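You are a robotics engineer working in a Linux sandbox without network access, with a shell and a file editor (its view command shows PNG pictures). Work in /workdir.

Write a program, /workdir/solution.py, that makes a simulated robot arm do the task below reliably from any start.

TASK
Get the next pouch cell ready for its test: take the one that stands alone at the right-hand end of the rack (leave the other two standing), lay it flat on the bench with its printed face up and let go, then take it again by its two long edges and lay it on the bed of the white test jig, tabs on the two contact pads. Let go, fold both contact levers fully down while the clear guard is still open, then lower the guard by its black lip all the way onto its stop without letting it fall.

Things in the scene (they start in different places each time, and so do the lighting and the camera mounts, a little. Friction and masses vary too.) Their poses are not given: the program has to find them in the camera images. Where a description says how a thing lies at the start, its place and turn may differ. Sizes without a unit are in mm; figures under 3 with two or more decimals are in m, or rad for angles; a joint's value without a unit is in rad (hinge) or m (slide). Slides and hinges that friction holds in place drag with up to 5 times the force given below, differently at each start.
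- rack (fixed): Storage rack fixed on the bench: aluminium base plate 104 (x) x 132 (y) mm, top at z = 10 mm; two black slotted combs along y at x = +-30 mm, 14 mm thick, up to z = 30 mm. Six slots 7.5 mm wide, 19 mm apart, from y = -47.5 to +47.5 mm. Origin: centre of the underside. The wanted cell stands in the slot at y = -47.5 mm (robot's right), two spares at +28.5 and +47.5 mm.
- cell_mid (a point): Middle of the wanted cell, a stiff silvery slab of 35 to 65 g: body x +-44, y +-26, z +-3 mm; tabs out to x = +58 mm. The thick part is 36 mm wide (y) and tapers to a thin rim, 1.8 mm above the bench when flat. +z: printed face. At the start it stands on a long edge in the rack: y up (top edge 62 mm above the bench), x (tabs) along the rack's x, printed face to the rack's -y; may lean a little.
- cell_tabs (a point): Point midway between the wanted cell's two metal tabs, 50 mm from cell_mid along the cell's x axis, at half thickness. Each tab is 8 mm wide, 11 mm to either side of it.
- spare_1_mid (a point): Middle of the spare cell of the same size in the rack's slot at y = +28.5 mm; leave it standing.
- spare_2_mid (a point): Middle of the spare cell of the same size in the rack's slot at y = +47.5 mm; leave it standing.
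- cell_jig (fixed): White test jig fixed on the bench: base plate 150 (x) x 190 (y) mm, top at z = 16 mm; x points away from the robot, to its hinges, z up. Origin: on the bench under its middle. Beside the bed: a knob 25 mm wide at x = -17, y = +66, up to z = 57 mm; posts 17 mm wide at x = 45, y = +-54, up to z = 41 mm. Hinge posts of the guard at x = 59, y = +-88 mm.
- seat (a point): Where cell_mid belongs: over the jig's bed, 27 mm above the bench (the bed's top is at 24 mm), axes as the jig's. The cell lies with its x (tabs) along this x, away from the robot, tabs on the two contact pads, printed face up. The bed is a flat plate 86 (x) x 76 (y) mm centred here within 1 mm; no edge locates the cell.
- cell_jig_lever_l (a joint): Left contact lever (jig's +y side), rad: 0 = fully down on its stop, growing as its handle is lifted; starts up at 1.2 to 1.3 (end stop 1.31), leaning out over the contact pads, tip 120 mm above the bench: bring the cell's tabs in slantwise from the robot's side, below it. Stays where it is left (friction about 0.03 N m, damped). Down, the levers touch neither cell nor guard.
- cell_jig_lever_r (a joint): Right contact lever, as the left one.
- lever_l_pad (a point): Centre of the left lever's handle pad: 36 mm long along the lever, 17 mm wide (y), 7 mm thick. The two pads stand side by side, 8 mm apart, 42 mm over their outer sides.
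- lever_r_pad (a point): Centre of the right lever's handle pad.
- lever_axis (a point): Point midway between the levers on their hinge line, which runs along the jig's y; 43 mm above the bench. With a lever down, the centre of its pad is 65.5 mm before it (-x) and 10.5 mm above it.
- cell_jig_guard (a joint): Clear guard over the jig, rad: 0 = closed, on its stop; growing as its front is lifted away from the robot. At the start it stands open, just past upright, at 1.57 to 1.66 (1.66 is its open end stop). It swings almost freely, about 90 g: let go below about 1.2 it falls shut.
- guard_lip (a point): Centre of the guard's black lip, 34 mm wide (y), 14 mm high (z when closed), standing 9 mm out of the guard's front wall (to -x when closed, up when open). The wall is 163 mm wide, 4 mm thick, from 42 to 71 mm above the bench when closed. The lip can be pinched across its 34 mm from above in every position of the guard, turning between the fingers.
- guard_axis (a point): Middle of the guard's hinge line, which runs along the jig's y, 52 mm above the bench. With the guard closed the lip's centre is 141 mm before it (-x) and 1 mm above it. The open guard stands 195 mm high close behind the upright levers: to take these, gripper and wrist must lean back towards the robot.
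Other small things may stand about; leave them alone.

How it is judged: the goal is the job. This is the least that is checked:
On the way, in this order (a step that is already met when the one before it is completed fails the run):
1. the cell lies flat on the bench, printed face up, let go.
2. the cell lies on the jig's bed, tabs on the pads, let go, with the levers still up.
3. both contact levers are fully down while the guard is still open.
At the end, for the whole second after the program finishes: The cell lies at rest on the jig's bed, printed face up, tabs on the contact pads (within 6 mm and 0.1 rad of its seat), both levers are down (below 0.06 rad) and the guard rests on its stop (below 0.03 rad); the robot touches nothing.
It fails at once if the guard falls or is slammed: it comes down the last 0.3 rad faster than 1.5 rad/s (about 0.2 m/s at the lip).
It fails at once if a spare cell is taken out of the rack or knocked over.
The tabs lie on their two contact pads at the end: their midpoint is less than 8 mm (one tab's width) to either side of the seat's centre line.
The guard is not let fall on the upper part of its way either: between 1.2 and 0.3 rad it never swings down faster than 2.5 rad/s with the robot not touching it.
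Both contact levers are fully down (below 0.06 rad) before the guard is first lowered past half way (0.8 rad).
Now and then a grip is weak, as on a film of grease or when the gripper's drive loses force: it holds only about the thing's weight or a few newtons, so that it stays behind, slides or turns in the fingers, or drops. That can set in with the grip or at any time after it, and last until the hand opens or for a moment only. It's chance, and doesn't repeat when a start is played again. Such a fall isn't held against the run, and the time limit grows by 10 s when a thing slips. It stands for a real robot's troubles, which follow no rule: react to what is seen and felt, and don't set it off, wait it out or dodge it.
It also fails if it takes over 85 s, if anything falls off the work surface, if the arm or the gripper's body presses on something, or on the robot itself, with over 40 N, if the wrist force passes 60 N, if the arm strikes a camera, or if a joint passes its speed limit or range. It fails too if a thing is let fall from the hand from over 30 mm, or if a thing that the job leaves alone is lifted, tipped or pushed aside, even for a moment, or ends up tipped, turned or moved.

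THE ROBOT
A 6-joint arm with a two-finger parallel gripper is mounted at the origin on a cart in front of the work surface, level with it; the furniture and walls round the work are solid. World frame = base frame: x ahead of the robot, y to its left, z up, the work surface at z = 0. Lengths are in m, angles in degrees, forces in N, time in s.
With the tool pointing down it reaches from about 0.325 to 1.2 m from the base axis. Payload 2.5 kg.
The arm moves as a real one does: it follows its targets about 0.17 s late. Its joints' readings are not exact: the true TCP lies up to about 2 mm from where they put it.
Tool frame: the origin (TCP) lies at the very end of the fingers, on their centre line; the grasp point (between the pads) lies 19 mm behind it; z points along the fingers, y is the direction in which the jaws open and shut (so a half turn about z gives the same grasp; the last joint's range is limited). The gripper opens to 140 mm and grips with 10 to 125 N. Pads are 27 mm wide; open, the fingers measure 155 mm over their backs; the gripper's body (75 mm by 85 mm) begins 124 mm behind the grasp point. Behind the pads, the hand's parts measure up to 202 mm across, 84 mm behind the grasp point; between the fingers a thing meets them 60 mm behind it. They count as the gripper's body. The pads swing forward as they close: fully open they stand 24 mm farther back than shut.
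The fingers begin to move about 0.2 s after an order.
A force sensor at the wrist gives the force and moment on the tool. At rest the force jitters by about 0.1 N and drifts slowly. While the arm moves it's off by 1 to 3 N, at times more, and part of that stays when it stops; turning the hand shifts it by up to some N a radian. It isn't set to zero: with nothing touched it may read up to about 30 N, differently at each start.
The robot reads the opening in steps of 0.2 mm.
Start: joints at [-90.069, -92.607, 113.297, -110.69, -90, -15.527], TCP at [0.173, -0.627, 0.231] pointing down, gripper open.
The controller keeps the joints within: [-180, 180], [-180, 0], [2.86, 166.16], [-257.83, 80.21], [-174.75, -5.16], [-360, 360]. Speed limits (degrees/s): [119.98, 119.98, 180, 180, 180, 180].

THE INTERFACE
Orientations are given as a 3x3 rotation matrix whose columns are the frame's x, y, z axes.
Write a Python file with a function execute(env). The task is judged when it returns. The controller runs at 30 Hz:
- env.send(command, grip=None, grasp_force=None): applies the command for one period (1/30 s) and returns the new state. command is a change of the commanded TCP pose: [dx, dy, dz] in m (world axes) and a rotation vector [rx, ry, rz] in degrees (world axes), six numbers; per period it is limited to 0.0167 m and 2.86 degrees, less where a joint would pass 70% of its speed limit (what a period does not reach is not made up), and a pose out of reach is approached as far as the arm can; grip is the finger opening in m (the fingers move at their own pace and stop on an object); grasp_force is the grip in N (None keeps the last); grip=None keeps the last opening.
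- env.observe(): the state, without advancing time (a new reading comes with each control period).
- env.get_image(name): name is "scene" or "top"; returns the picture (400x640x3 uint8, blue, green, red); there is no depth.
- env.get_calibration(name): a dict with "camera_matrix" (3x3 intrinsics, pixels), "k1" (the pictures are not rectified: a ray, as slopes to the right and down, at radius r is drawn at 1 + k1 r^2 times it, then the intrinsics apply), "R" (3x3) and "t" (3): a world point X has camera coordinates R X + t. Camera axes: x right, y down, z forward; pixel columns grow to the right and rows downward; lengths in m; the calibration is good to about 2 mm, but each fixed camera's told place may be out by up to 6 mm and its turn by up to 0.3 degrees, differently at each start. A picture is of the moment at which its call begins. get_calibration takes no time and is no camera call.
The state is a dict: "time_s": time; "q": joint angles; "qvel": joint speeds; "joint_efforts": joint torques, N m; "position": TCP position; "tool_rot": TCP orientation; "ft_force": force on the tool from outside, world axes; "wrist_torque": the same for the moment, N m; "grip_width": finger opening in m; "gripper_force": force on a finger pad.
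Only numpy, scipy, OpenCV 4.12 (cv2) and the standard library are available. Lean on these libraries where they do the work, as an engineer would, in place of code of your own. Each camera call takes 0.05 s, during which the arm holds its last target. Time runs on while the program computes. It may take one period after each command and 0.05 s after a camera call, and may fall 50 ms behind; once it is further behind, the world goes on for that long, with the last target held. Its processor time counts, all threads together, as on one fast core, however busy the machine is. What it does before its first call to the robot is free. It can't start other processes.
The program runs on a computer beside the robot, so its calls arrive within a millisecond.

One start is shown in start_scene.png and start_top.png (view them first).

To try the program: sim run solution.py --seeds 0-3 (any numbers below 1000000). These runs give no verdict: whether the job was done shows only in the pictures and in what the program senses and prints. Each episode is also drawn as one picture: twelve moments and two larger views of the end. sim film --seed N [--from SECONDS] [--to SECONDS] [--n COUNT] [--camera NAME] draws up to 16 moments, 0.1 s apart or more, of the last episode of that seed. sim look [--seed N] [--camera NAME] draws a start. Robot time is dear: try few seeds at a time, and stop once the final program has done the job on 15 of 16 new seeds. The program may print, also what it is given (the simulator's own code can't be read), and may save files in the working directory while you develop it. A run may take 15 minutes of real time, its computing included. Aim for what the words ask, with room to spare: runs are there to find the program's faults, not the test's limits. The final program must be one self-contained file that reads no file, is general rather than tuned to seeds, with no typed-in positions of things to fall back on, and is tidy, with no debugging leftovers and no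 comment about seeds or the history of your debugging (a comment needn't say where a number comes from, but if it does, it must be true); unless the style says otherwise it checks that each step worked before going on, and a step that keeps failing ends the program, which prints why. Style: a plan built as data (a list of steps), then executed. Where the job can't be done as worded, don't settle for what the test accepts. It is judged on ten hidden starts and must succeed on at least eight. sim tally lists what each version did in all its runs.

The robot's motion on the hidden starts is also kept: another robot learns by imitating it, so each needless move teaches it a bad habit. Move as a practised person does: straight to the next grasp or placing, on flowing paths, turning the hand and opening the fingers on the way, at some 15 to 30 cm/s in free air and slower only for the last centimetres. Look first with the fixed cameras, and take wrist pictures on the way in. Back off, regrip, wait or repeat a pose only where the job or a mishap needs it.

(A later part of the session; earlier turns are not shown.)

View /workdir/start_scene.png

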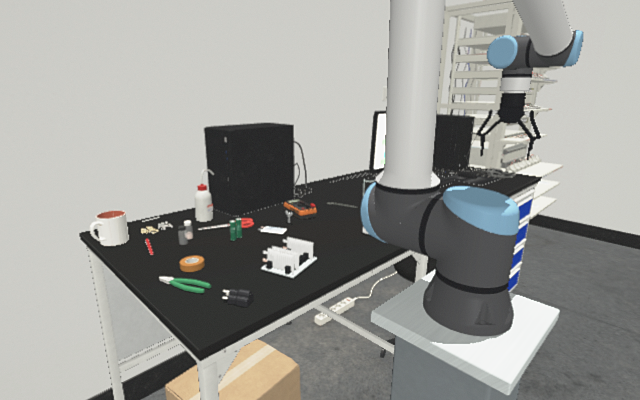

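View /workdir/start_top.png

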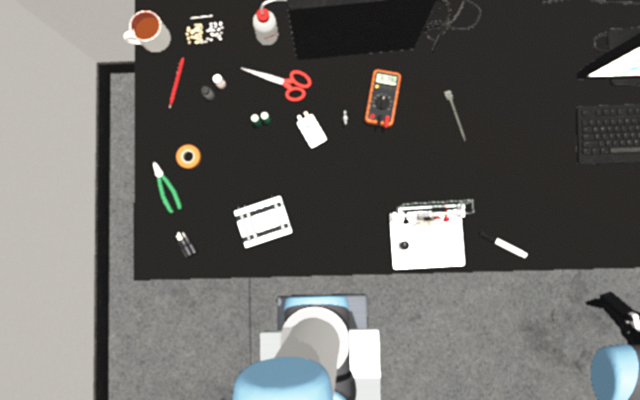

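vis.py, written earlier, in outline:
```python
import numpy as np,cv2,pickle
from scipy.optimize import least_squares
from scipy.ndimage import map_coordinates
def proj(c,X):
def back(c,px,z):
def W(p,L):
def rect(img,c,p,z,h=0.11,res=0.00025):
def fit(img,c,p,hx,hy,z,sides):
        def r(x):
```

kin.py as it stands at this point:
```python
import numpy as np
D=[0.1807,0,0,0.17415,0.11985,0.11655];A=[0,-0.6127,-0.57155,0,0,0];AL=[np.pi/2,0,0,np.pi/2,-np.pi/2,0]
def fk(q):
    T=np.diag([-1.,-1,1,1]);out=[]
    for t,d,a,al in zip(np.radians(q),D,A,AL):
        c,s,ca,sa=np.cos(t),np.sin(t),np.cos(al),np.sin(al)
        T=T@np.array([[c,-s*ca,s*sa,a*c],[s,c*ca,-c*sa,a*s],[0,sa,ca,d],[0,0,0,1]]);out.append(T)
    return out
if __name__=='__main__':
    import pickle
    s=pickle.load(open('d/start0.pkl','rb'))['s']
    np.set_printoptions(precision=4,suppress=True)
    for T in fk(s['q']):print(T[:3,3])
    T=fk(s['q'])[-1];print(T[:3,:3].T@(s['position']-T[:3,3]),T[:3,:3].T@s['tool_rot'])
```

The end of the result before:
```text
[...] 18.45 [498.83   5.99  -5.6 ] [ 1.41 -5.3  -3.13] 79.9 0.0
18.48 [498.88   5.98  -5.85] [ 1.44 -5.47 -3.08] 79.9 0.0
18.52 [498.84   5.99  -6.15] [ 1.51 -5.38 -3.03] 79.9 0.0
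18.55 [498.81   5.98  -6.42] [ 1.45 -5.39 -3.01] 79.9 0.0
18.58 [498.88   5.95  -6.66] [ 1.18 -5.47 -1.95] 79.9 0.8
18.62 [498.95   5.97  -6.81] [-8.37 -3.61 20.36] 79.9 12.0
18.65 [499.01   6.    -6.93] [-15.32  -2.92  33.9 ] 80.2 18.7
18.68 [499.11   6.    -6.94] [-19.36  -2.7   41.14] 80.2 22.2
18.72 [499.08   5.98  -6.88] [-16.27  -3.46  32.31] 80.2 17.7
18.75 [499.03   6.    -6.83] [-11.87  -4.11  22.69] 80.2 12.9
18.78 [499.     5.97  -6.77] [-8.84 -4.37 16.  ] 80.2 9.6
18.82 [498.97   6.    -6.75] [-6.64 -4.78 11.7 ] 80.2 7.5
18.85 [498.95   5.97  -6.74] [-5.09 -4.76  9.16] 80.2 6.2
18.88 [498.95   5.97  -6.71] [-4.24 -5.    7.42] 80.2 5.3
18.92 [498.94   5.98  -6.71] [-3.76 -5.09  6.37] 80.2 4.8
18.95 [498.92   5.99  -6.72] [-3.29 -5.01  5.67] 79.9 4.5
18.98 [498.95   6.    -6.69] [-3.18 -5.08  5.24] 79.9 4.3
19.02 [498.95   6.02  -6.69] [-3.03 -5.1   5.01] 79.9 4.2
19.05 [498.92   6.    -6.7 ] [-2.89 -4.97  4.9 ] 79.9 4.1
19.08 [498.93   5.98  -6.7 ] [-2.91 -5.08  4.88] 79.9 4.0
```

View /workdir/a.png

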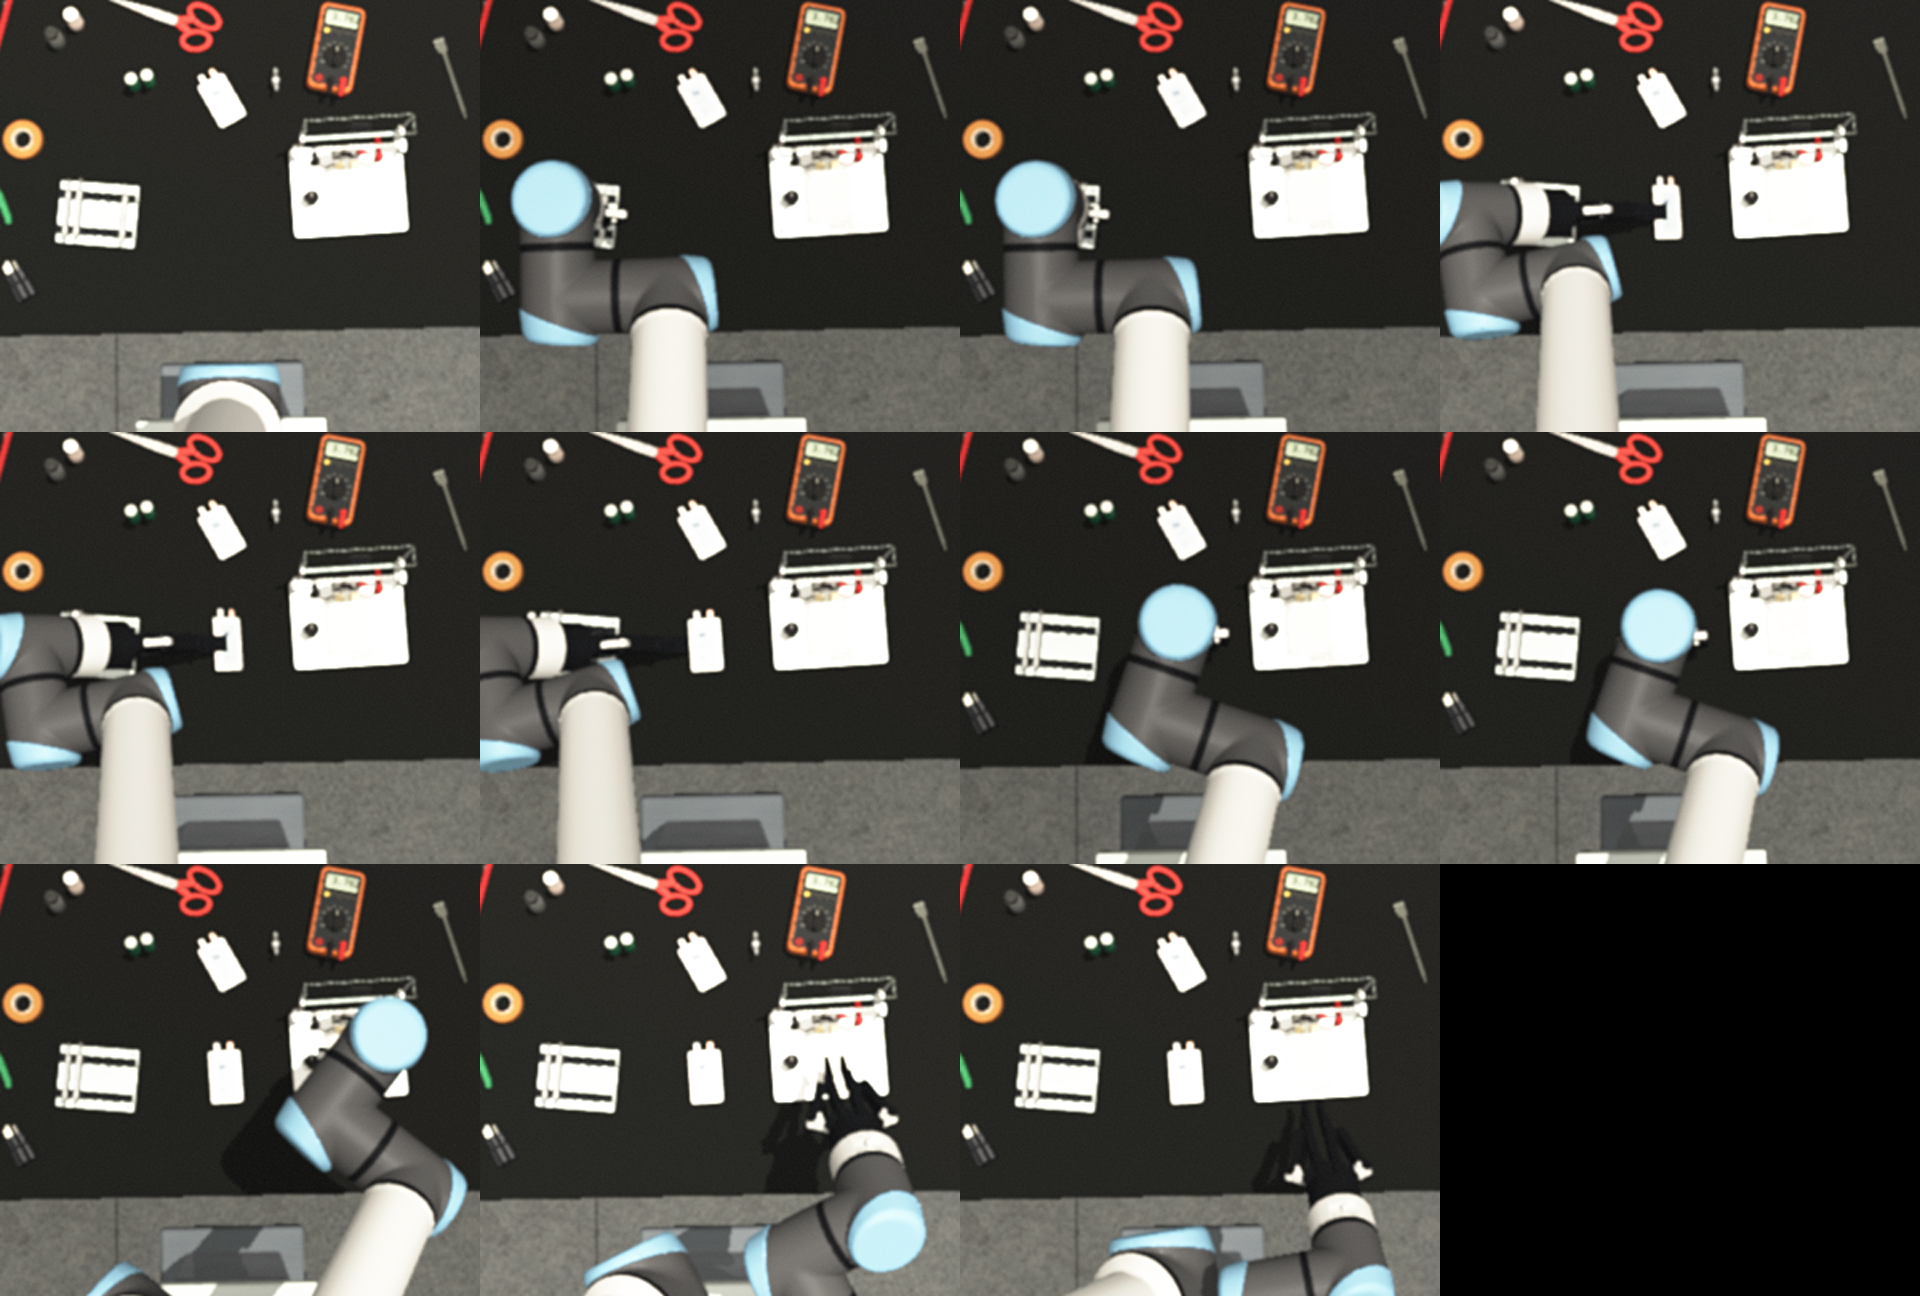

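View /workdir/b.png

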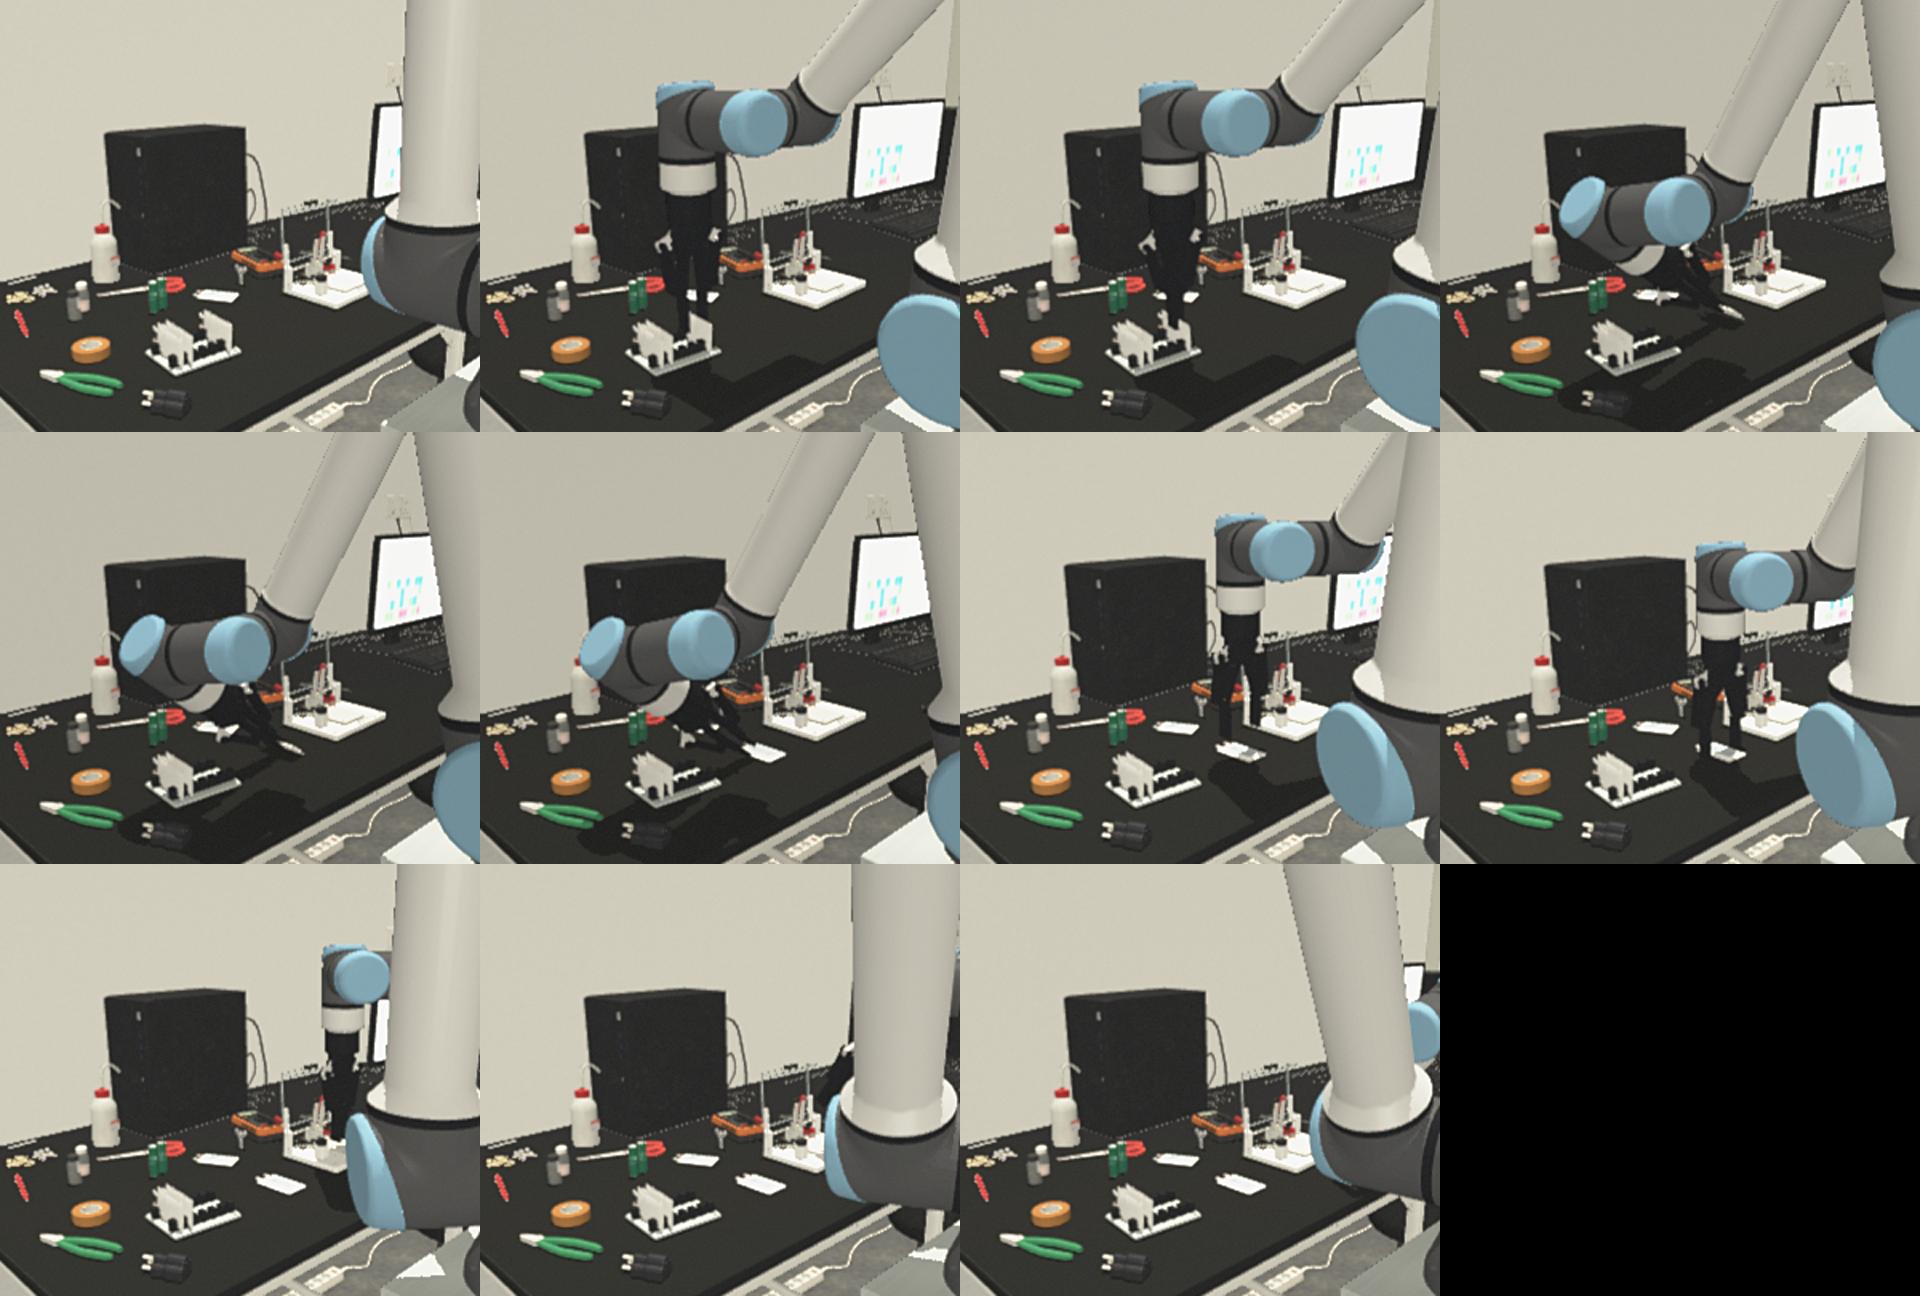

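```bash
cd /workdir; cat > v3.py <<'E'
from vis import *
np.set_printoptions(precision=1,suppress=True,linewidth=200)
def L(p,X):
    c,s=np.cos(p[2]),np.sin(p[2]);return (X-[p[0],p[1],0])@np.array([[c,-s,0],[s,c,0],[0,0,1]])
acc=[]
for i in range(8):
    d=pickle.load(open(f'd/start{i}.pkl','rb'));c=d['top_cal']
    j,r=find(d['top'],c);im=np.mean(d['tops']+[d['top']],0).astype(np.float32)
    acc.append([rect(im,c,j[0],z,res=.0005) for z in(.11,.195)])
    a=rect(im,c,j[0],.11,res=.0005);red=np.clip(a[...,2]-a[...,1]-30,0,None);red[:,:200]=0;red[:,270:]=0;red[200:]=0
    m=cv2.moments(red);k=rect(im,c,j[0],.055,res=.0005).mean(2);k=np.clip(200-k,0,None);k[:210]=0;k[300:]=0;k[:,:50]=0;k[:,130:]=0;n=cv2.moments(k)
    print('red',110-m['m01']/m['m00']/2,110-m['m10']/m['m00']/2,'knob',110-n['m01']/n['m00']/2,110-n['m10']/n['m00']/2)
A=[x[0][:220] for x in acc];B=[x[1][:220] for x in acc]
cv2.imwrite('a.png',np.vstack([np.hstack(A[:4]),np.hstack(A[4:]),np.hstack(B[:4]),np.hstack(B[4:])]).clip(0,255).astype(np.uint8))
f=cv2.imread('pics/film_11_1.png');print(f.shape)
cv2.imwrite('b.png',np.hstack([cv2.resize(f[825:925,325:425],None,fx=9,fy=9,interpolation=cv2.INTER_CUBIC),cv2.resize(f[850:950,890:990],None,fx=9,fy=9,interpolation=cv2.INTER_CUBIC)]))
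d=pickle.load(open('d/explore1.pkl','rb'));c=d['cal']['top']
for n,s,im in d['im']:
    if n!='top' or s['tool_rot'][2,2]>-.99 or s['time_s']<1: continue
    C=s['position']-s['tool_rot'][:,2]*.41;uv=proj(c,C);g=im[...,0].astype(np.float32)
    an=np.linspace(0,2*np.pi,72,endpoint=False);rr=np.linspace(34,12,89)
    v=map_coordinates(g,[uv[1]+np.outer(np.sin(an),rr),uv[0]+np.outer(np.cos(an),rr)],order=1)
    ch=im[...,0].astype(np.float32)-im[...,2];v=map_coordinates(ch,[uv[1]+np.outer(np.sin(an),rr),uv[0]+np.outer(np.cos(an),rr)],order=1)
    th=np.median(v[:,-10:])/2;i=np.argmax(v>th,1);k=np.arange(72);r=rr[i-1]-.25*(th-v[k,i-1])/(v[k,i]-v[k,i-1])
    P=back(c,uv+np.c_[np.cos(an),np.sin(an)]*r[:,None],C[2])[:,:2]-C[:2]
    o=least_squares(lambda x:np.linalg.norm(P*1e3-x[:2],axis=1)-x[2],[0,0,45],loss='soft_l1',f_scale=.3)
    print(C*1e3,o.x,o.fun.std().round(2),th*2)
cv2.imwrite('c.png',np.hstack([cv2.resize(d['im'][3][2][140:240,170:290],None,fx=7,fy=7,interpolation=cv2.INTER_CUBIC),cv2.resize(d['im'][4][2][70:170,230:350],None,fx=7,fy=7,interpolation=cv2.INTER_CUBIC)]))
E
python3 v3.py
```

View /workdir/a.png

View /workdir/b.png

View /workdir/c.png

```text
red 52.496464591849744 -11.446851189868312 knob -12.713791349603355 66.3687333726962
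red 50.36498426475151 -10.99055627580843 knob -13.75875343132931 68.04958615036927
red 53.0966317597451 -11.866529424857163 knob -12.564776216149468 66.75602094354313
red 49.94890043502499 -9.89225826275836 knob -13.055067469348671 68.96755855394639
red 52.647625052422825 -11.317928098524149 knob -11.899695431571004 68.41829652162168
red 52.27150964829544 -10.950082969885102 knob -12.864433611187877 67.36171075367173
red 49.18507835239225 -12.285839189059672 knob -12.22893043927057 68.3153816267836
red 75.60840102491488 -6.0533761521924845 knob -12.497178992793323 68.88629066576468
(1125, 1200, 3)
[492.4 180.9 452.1] [-6.4  4.9 46.8] 1.02 49.033638
[492.  175.9 452.2] [-6.3  5.1 46.7] 1.0 48.87532
[498.8   6.3 450.1] [-5.9  8.  46.2] 0.55 45.749218
[498.8   6.  403.3] [-5.8  8.1 46.6] 0.57 39.15438
[ 518.  -198.4  450.1] [-5.6 10.2 46. ] 0.73 35.787003
```

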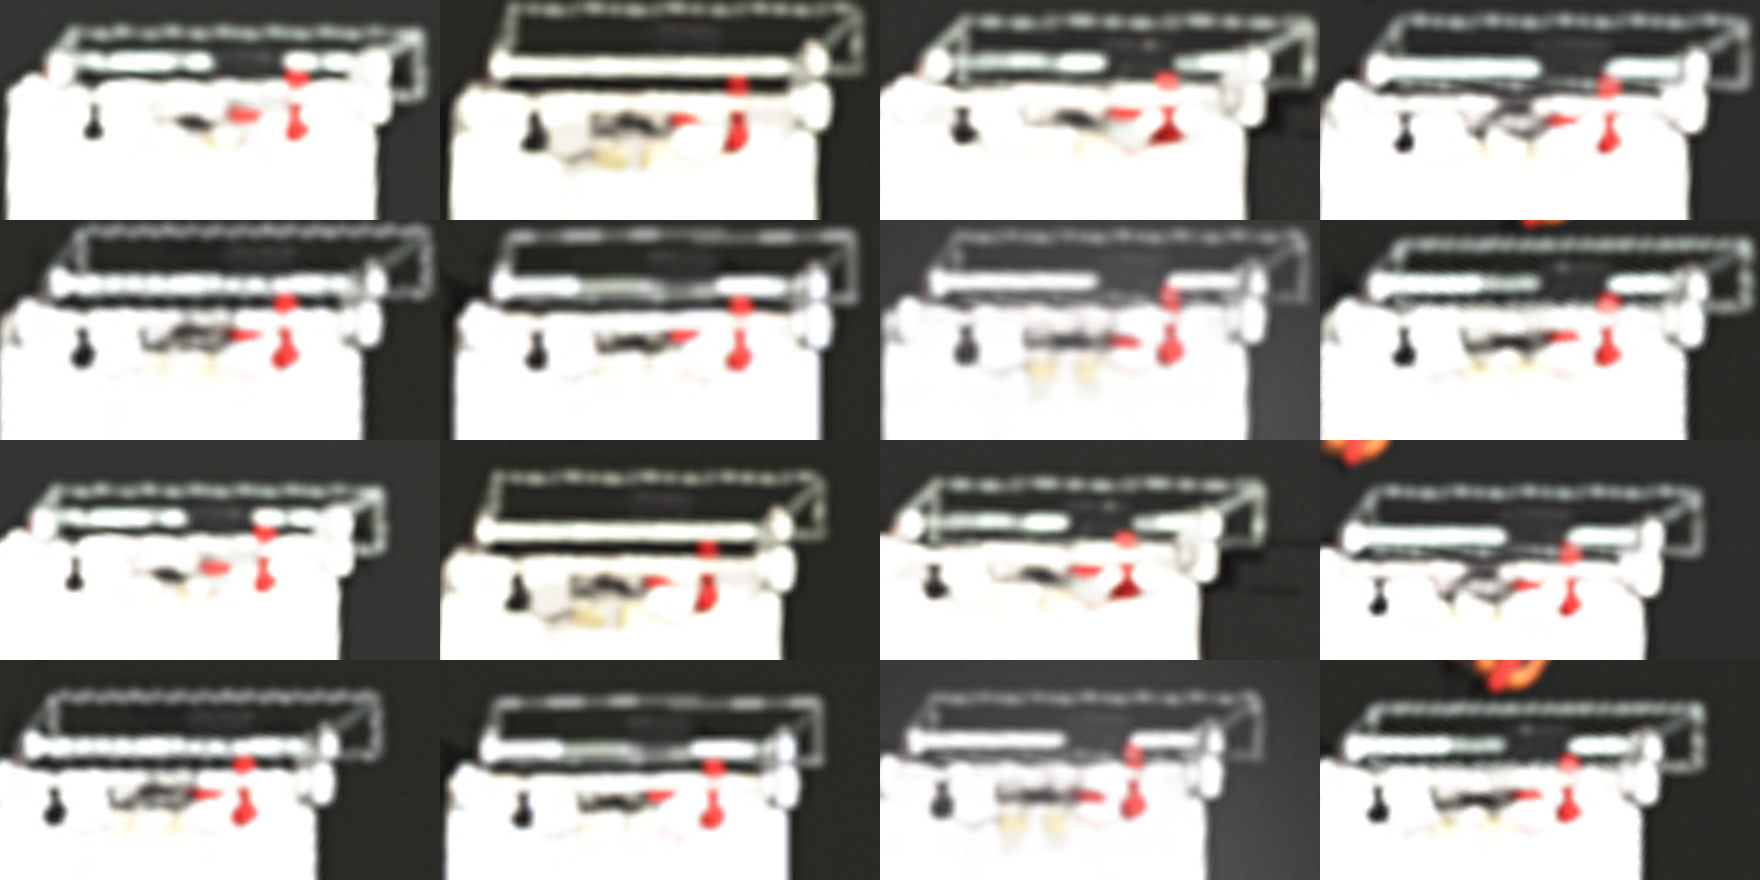

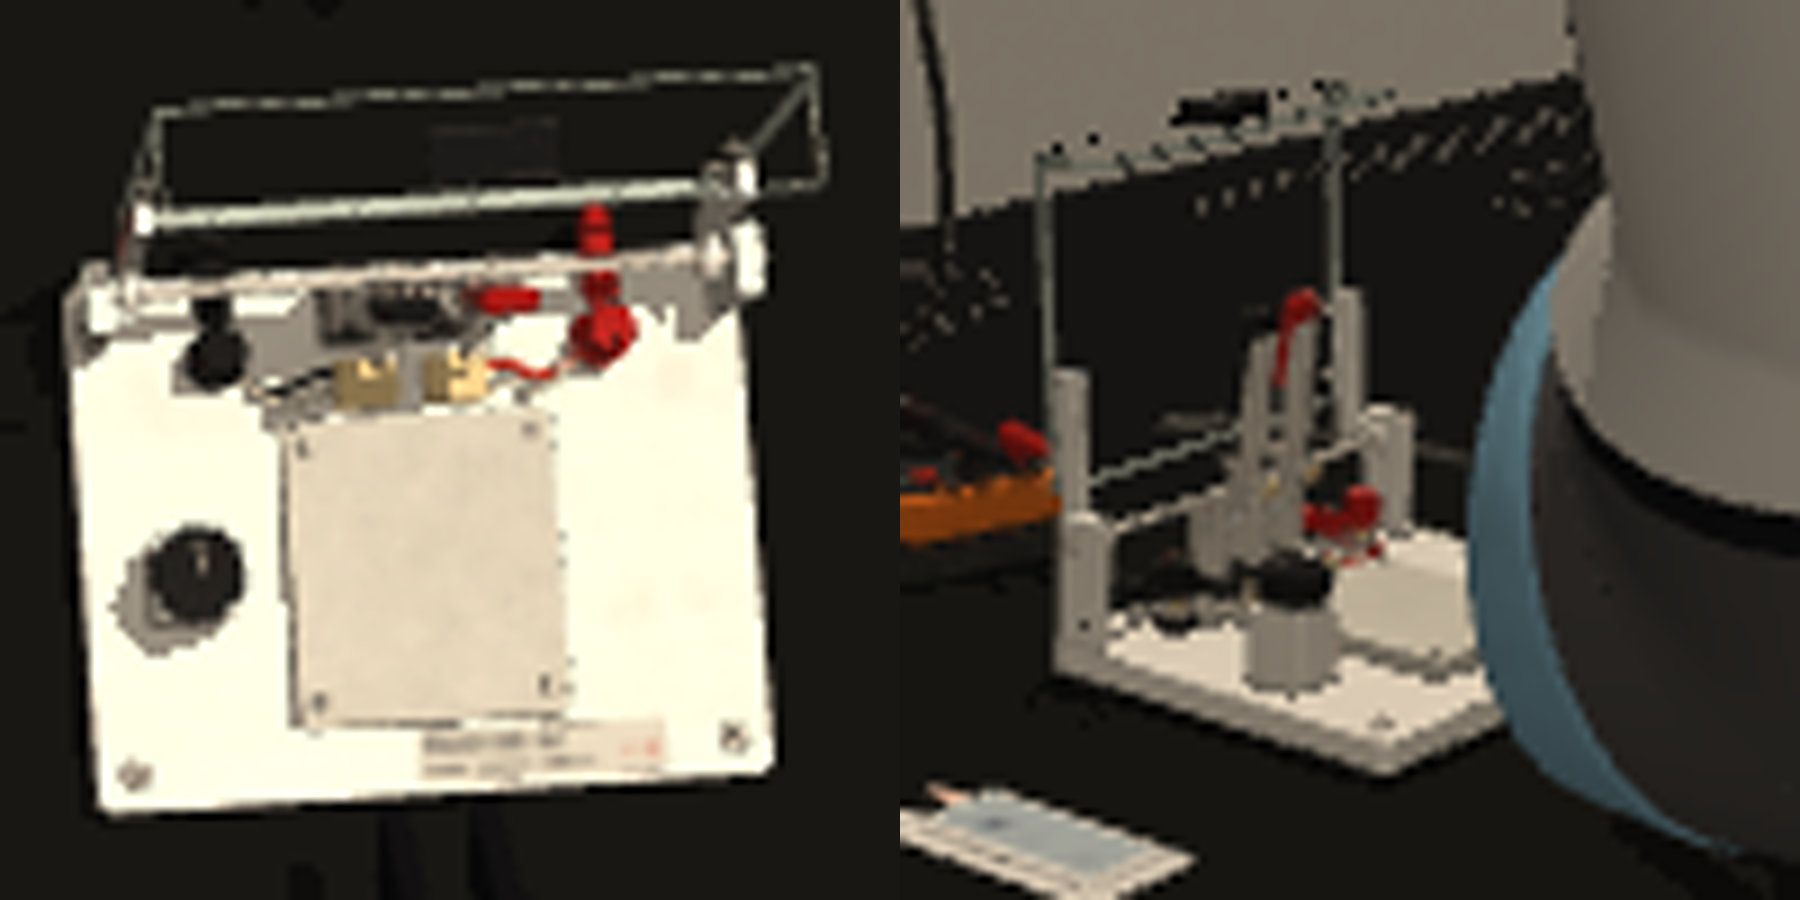

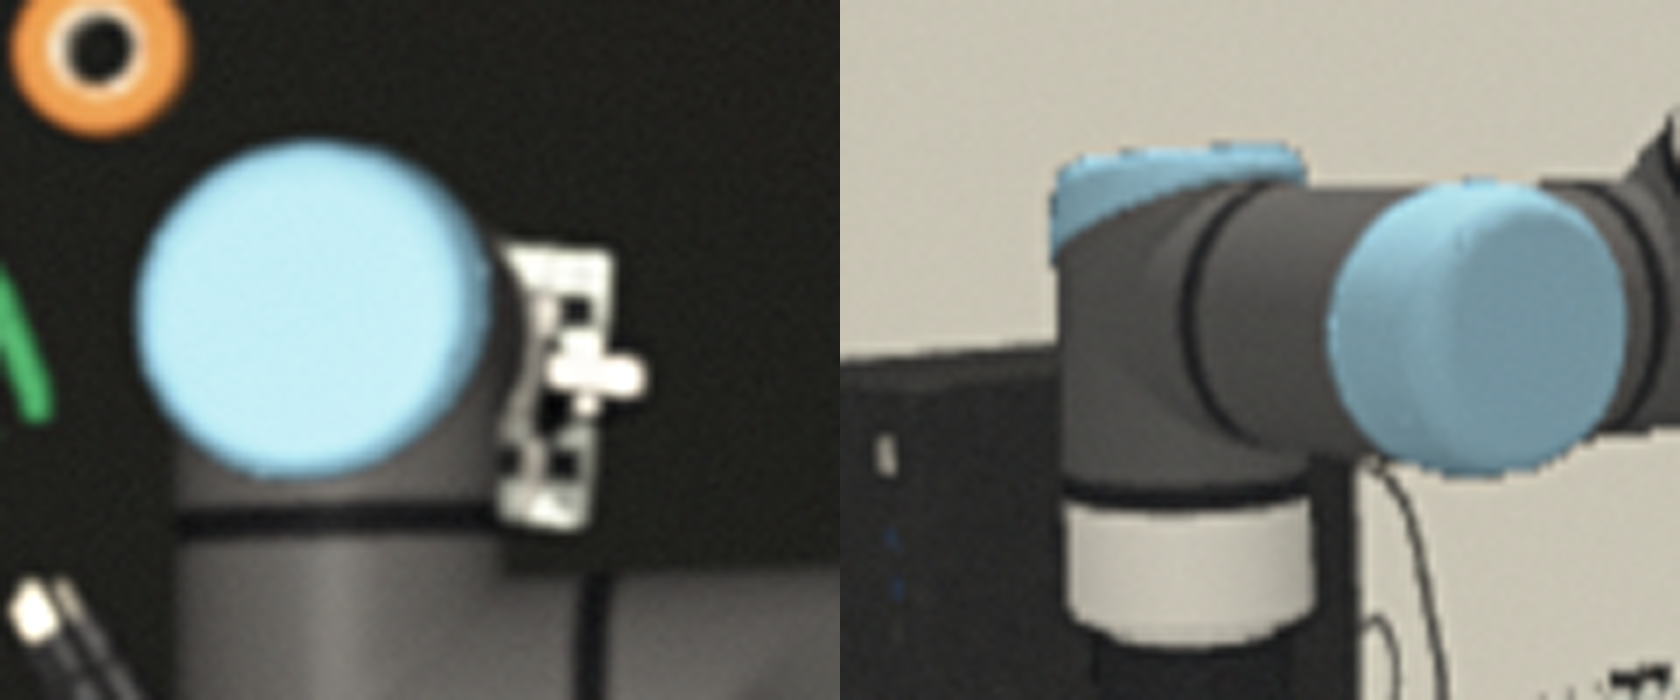

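```bash
cd /workdir; cat > ik.py <<'E'
from kin import *
from vis import W
from scipy.optimize import least_squares
from scipy.spatial.transform import Rotation as Rot
DOWN=Rot.from_matrix(np.diag([1.,-1,-1]))
def ik(p,yaw,lean):
    R=(Rot.from_euler('ZYX',[yaw,-np.radians(lean),0])*DOWN).as_matrix()
    def r(q):
        T=fk(q)[-1];Rt=T[:3,:3]@np.array([[0,1,0],[-1,0,0],[0,0,1]])
        return np.r_[T[:3,3]+T[:3,2]*.2431-p,.2*Rot.from_matrix(Rt.T@R).as_rotvec()]
    s=least_squares(r,[-50,-100,140,-135,-80,-50]);F=fk(s.x)
    return s.x.round(0),round(s.cost,6),F[4][:3,3].round(2)
np.set_printoptions(suppress=True)
for j in([.46,-.18,-.05],[.46,-.18,.35],[.46,-.31,0],[.58,-.2,0]):
    print(j)
    for n,l,leans in(('lever up',[.062,0,.137],(40,45,50,55)),('lever dn',[0,0,.06],(10,20)),('closed',[-.09,0,.05],(0,10,20,30))):
        for le in leans: print('  ',n,le,*ik(W(j,l),j[2],le))
E
python3 ik.py
```

```text
[0.46, -0.18, -0.05]
   lever up 40 [ -62. -114.  155. -155.  -57.  -52.] 0.0 [ 0.29 -0.17  0.41]
   lever up 45 [ -66. -115.  159. -158.  -51.  -54.] 0.0 [ 0.27 -0.17  0.39]
   lever up 50 [ -70. -114.  162. -162.  -45.  -57.] 0.0 [ 0.25 -0.17  0.37]
   lever up 55 [ -74. -113.  165. -167.  -39.  -60.] 0.0 [ 0.23 -0.17  0.34]
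   lever dn 10 [ -48. -104.  145. -138.  -83.  -44.] 0.0 [ 0.4  -0.18  0.41]
   lever dn 20 [ -55. -109.  152. -146.  -74.  -50.] 0.0 [ 0.34 -0.17  0.4 ]
   closed 0 [ -51. -109.  147. -128.  -90.  -48.] 0.0 [ 0.37 -0.18  0.41]
   closed 10 [ -59. -117.  153. -132.  -82.  -56.] 0.0 [ 0.31 -0.17  0.4 ]
   closed 20 [ -70. -126.  158. -131.  -72.  -66.] 0.0 [ 0.25 -0.17  0.39]
   closed 30 [ -85. -138.  163. -120.  -60.  -81.] 0.0 [ 0.19 -0.17  0.36]
[0.46, -0.18, 0.35]
   lever up 40 [ -65. -113.  149. -131.  -50.  -84.] 0.0 [ 0.3  -0.24  0.41]
   lever up 45 [ -69. -113.  151. -129.  -45.  -89.] 0.0 [ 0.28 -0.25  0.39]
   lever up 50 [ -73. -113.  153. -127.  -40.  -95.] 0.0 [ 0.26 -0.25  0.37]
   lever up 55 [ -76. -112.  155. -123.  -36. -101.] 0.0 [ 0.24 -0.26  0.34]
   lever dn 10 [ -49. -103.  144. -134.  -81.  -69.] 0.0 [ 0.4  -0.2   0.41]
   lever dn 20 [ -58. -107.  148. -136.  -70.  -77.] 0.0 [ 0.34 -0.22  0.4 ]
   closed 0 [ -53. -106.  145. -129.  -90.  -73.] 0.0 [ 0.38 -0.21  0.41]
   closed 10 [ -63. -111.  149. -129.  -80.  -83.] 0.0 [ 0.32 -0.23  0.4 ]
   closed 20 [ -73. -115.  152. -126.  -70.  -93.] 0.0 [ 0.26 -0.25  0.39]
   closed 30 [ -83. -117.  155. -120.  -61. -106.] 0.0 [ 0.21 -0.27  0.36]
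[0.46, -0.31, 0]
   lever up 40 [ -71. -103.  147. -149.  -53.  -66.] 0.0 [ 0.29 -0.31  0.41]
   lever up 45 [ -74. -103.  150. -152.  -47.  -68.] 0.0 [ 0.27 -0.31  0.39]
   lever up 50 [ -78. -101.  152. -155.  -42.  -71.] 0.0 [ 0.25 -0.31  0.37]
   lever up 55 [ -81.  -99.  155. -158.  -36.  -74.] 0.0 [ 0.23 -0.31  0.34]
   lever dn 10 [ -58.  -96.  139. -138.  -82.  -58.] 0.0 [ 0.4  -0.31  0.41]
   lever dn 20 [ -65.  -99.  144. -144.  -72.  -64.] 0.0 [ 0.34 -0.31  0.4 ]
   closed 0 [ -61.  -99.  141. -131.  -90.  -61.] 0.0 [ 0.37 -0.31  0.41]
   closed 10 [ -69. -104.  145. -135.  -81.  -68.] 0.0 [ 0.31 -0.31  0.4 ]
   closed 20 [ -78. -108.  150. -137.  -70.  -77.] 0.0 [ 0.25 -0.31  0.39]
   closed 30 [ -87. -110.  154. -136.  -60.  -87.] 0.0 [ 0.19 -0.31  0.36]
[0.58, -0.2, 0]
   lever up 40 [ -48.  -95.  145. -169.  -61.  -41.] 0.0 [ 0.41 -0.2   0.41]
   lever up 45 [ -51.  -93.  148. -177.  -57.  -41.] 0.0 [ 0.39 -0.2   0.39]
   lever up 50 [ -53.  -90.  150. -185.  -52.  -41.] 0.0 [ 0.37 -0.2   0.37]
   lever up 55 [ -56.  -86.  153. -195.  -47.  -40.] 0.0 [ 0.35 -0.2   0.34]
   lever dn 10 [ -39.  -90.  134. -142.  -84.  -39.] 0.0 [ 0.52 -0.2   0.41]
   lever dn 20 [ -44.  -93.  141. -153.  -76.  -42.] 0.0 [ 0.46 -0.2   0.4 ]
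   closed 0 [ -41.  -94.  136. -132.  -90.  -41.] 0.0 [ 0.49 -0.2   0.41]
   closed 10 [ -47.  -99.  143. -141.  -83.  -46.] 0.0 [ 0.43 -0.2   0.4 ]
   closed 20 [ -53. -102.  149. -149.  -74.  -51.] 0.0 [ 0.37 -0.2   0.39]
   closed 30 [ -61. -104.  155. -157.  -64.  -57.] 0.0 [ 0.31 -0.2   0.36]
```

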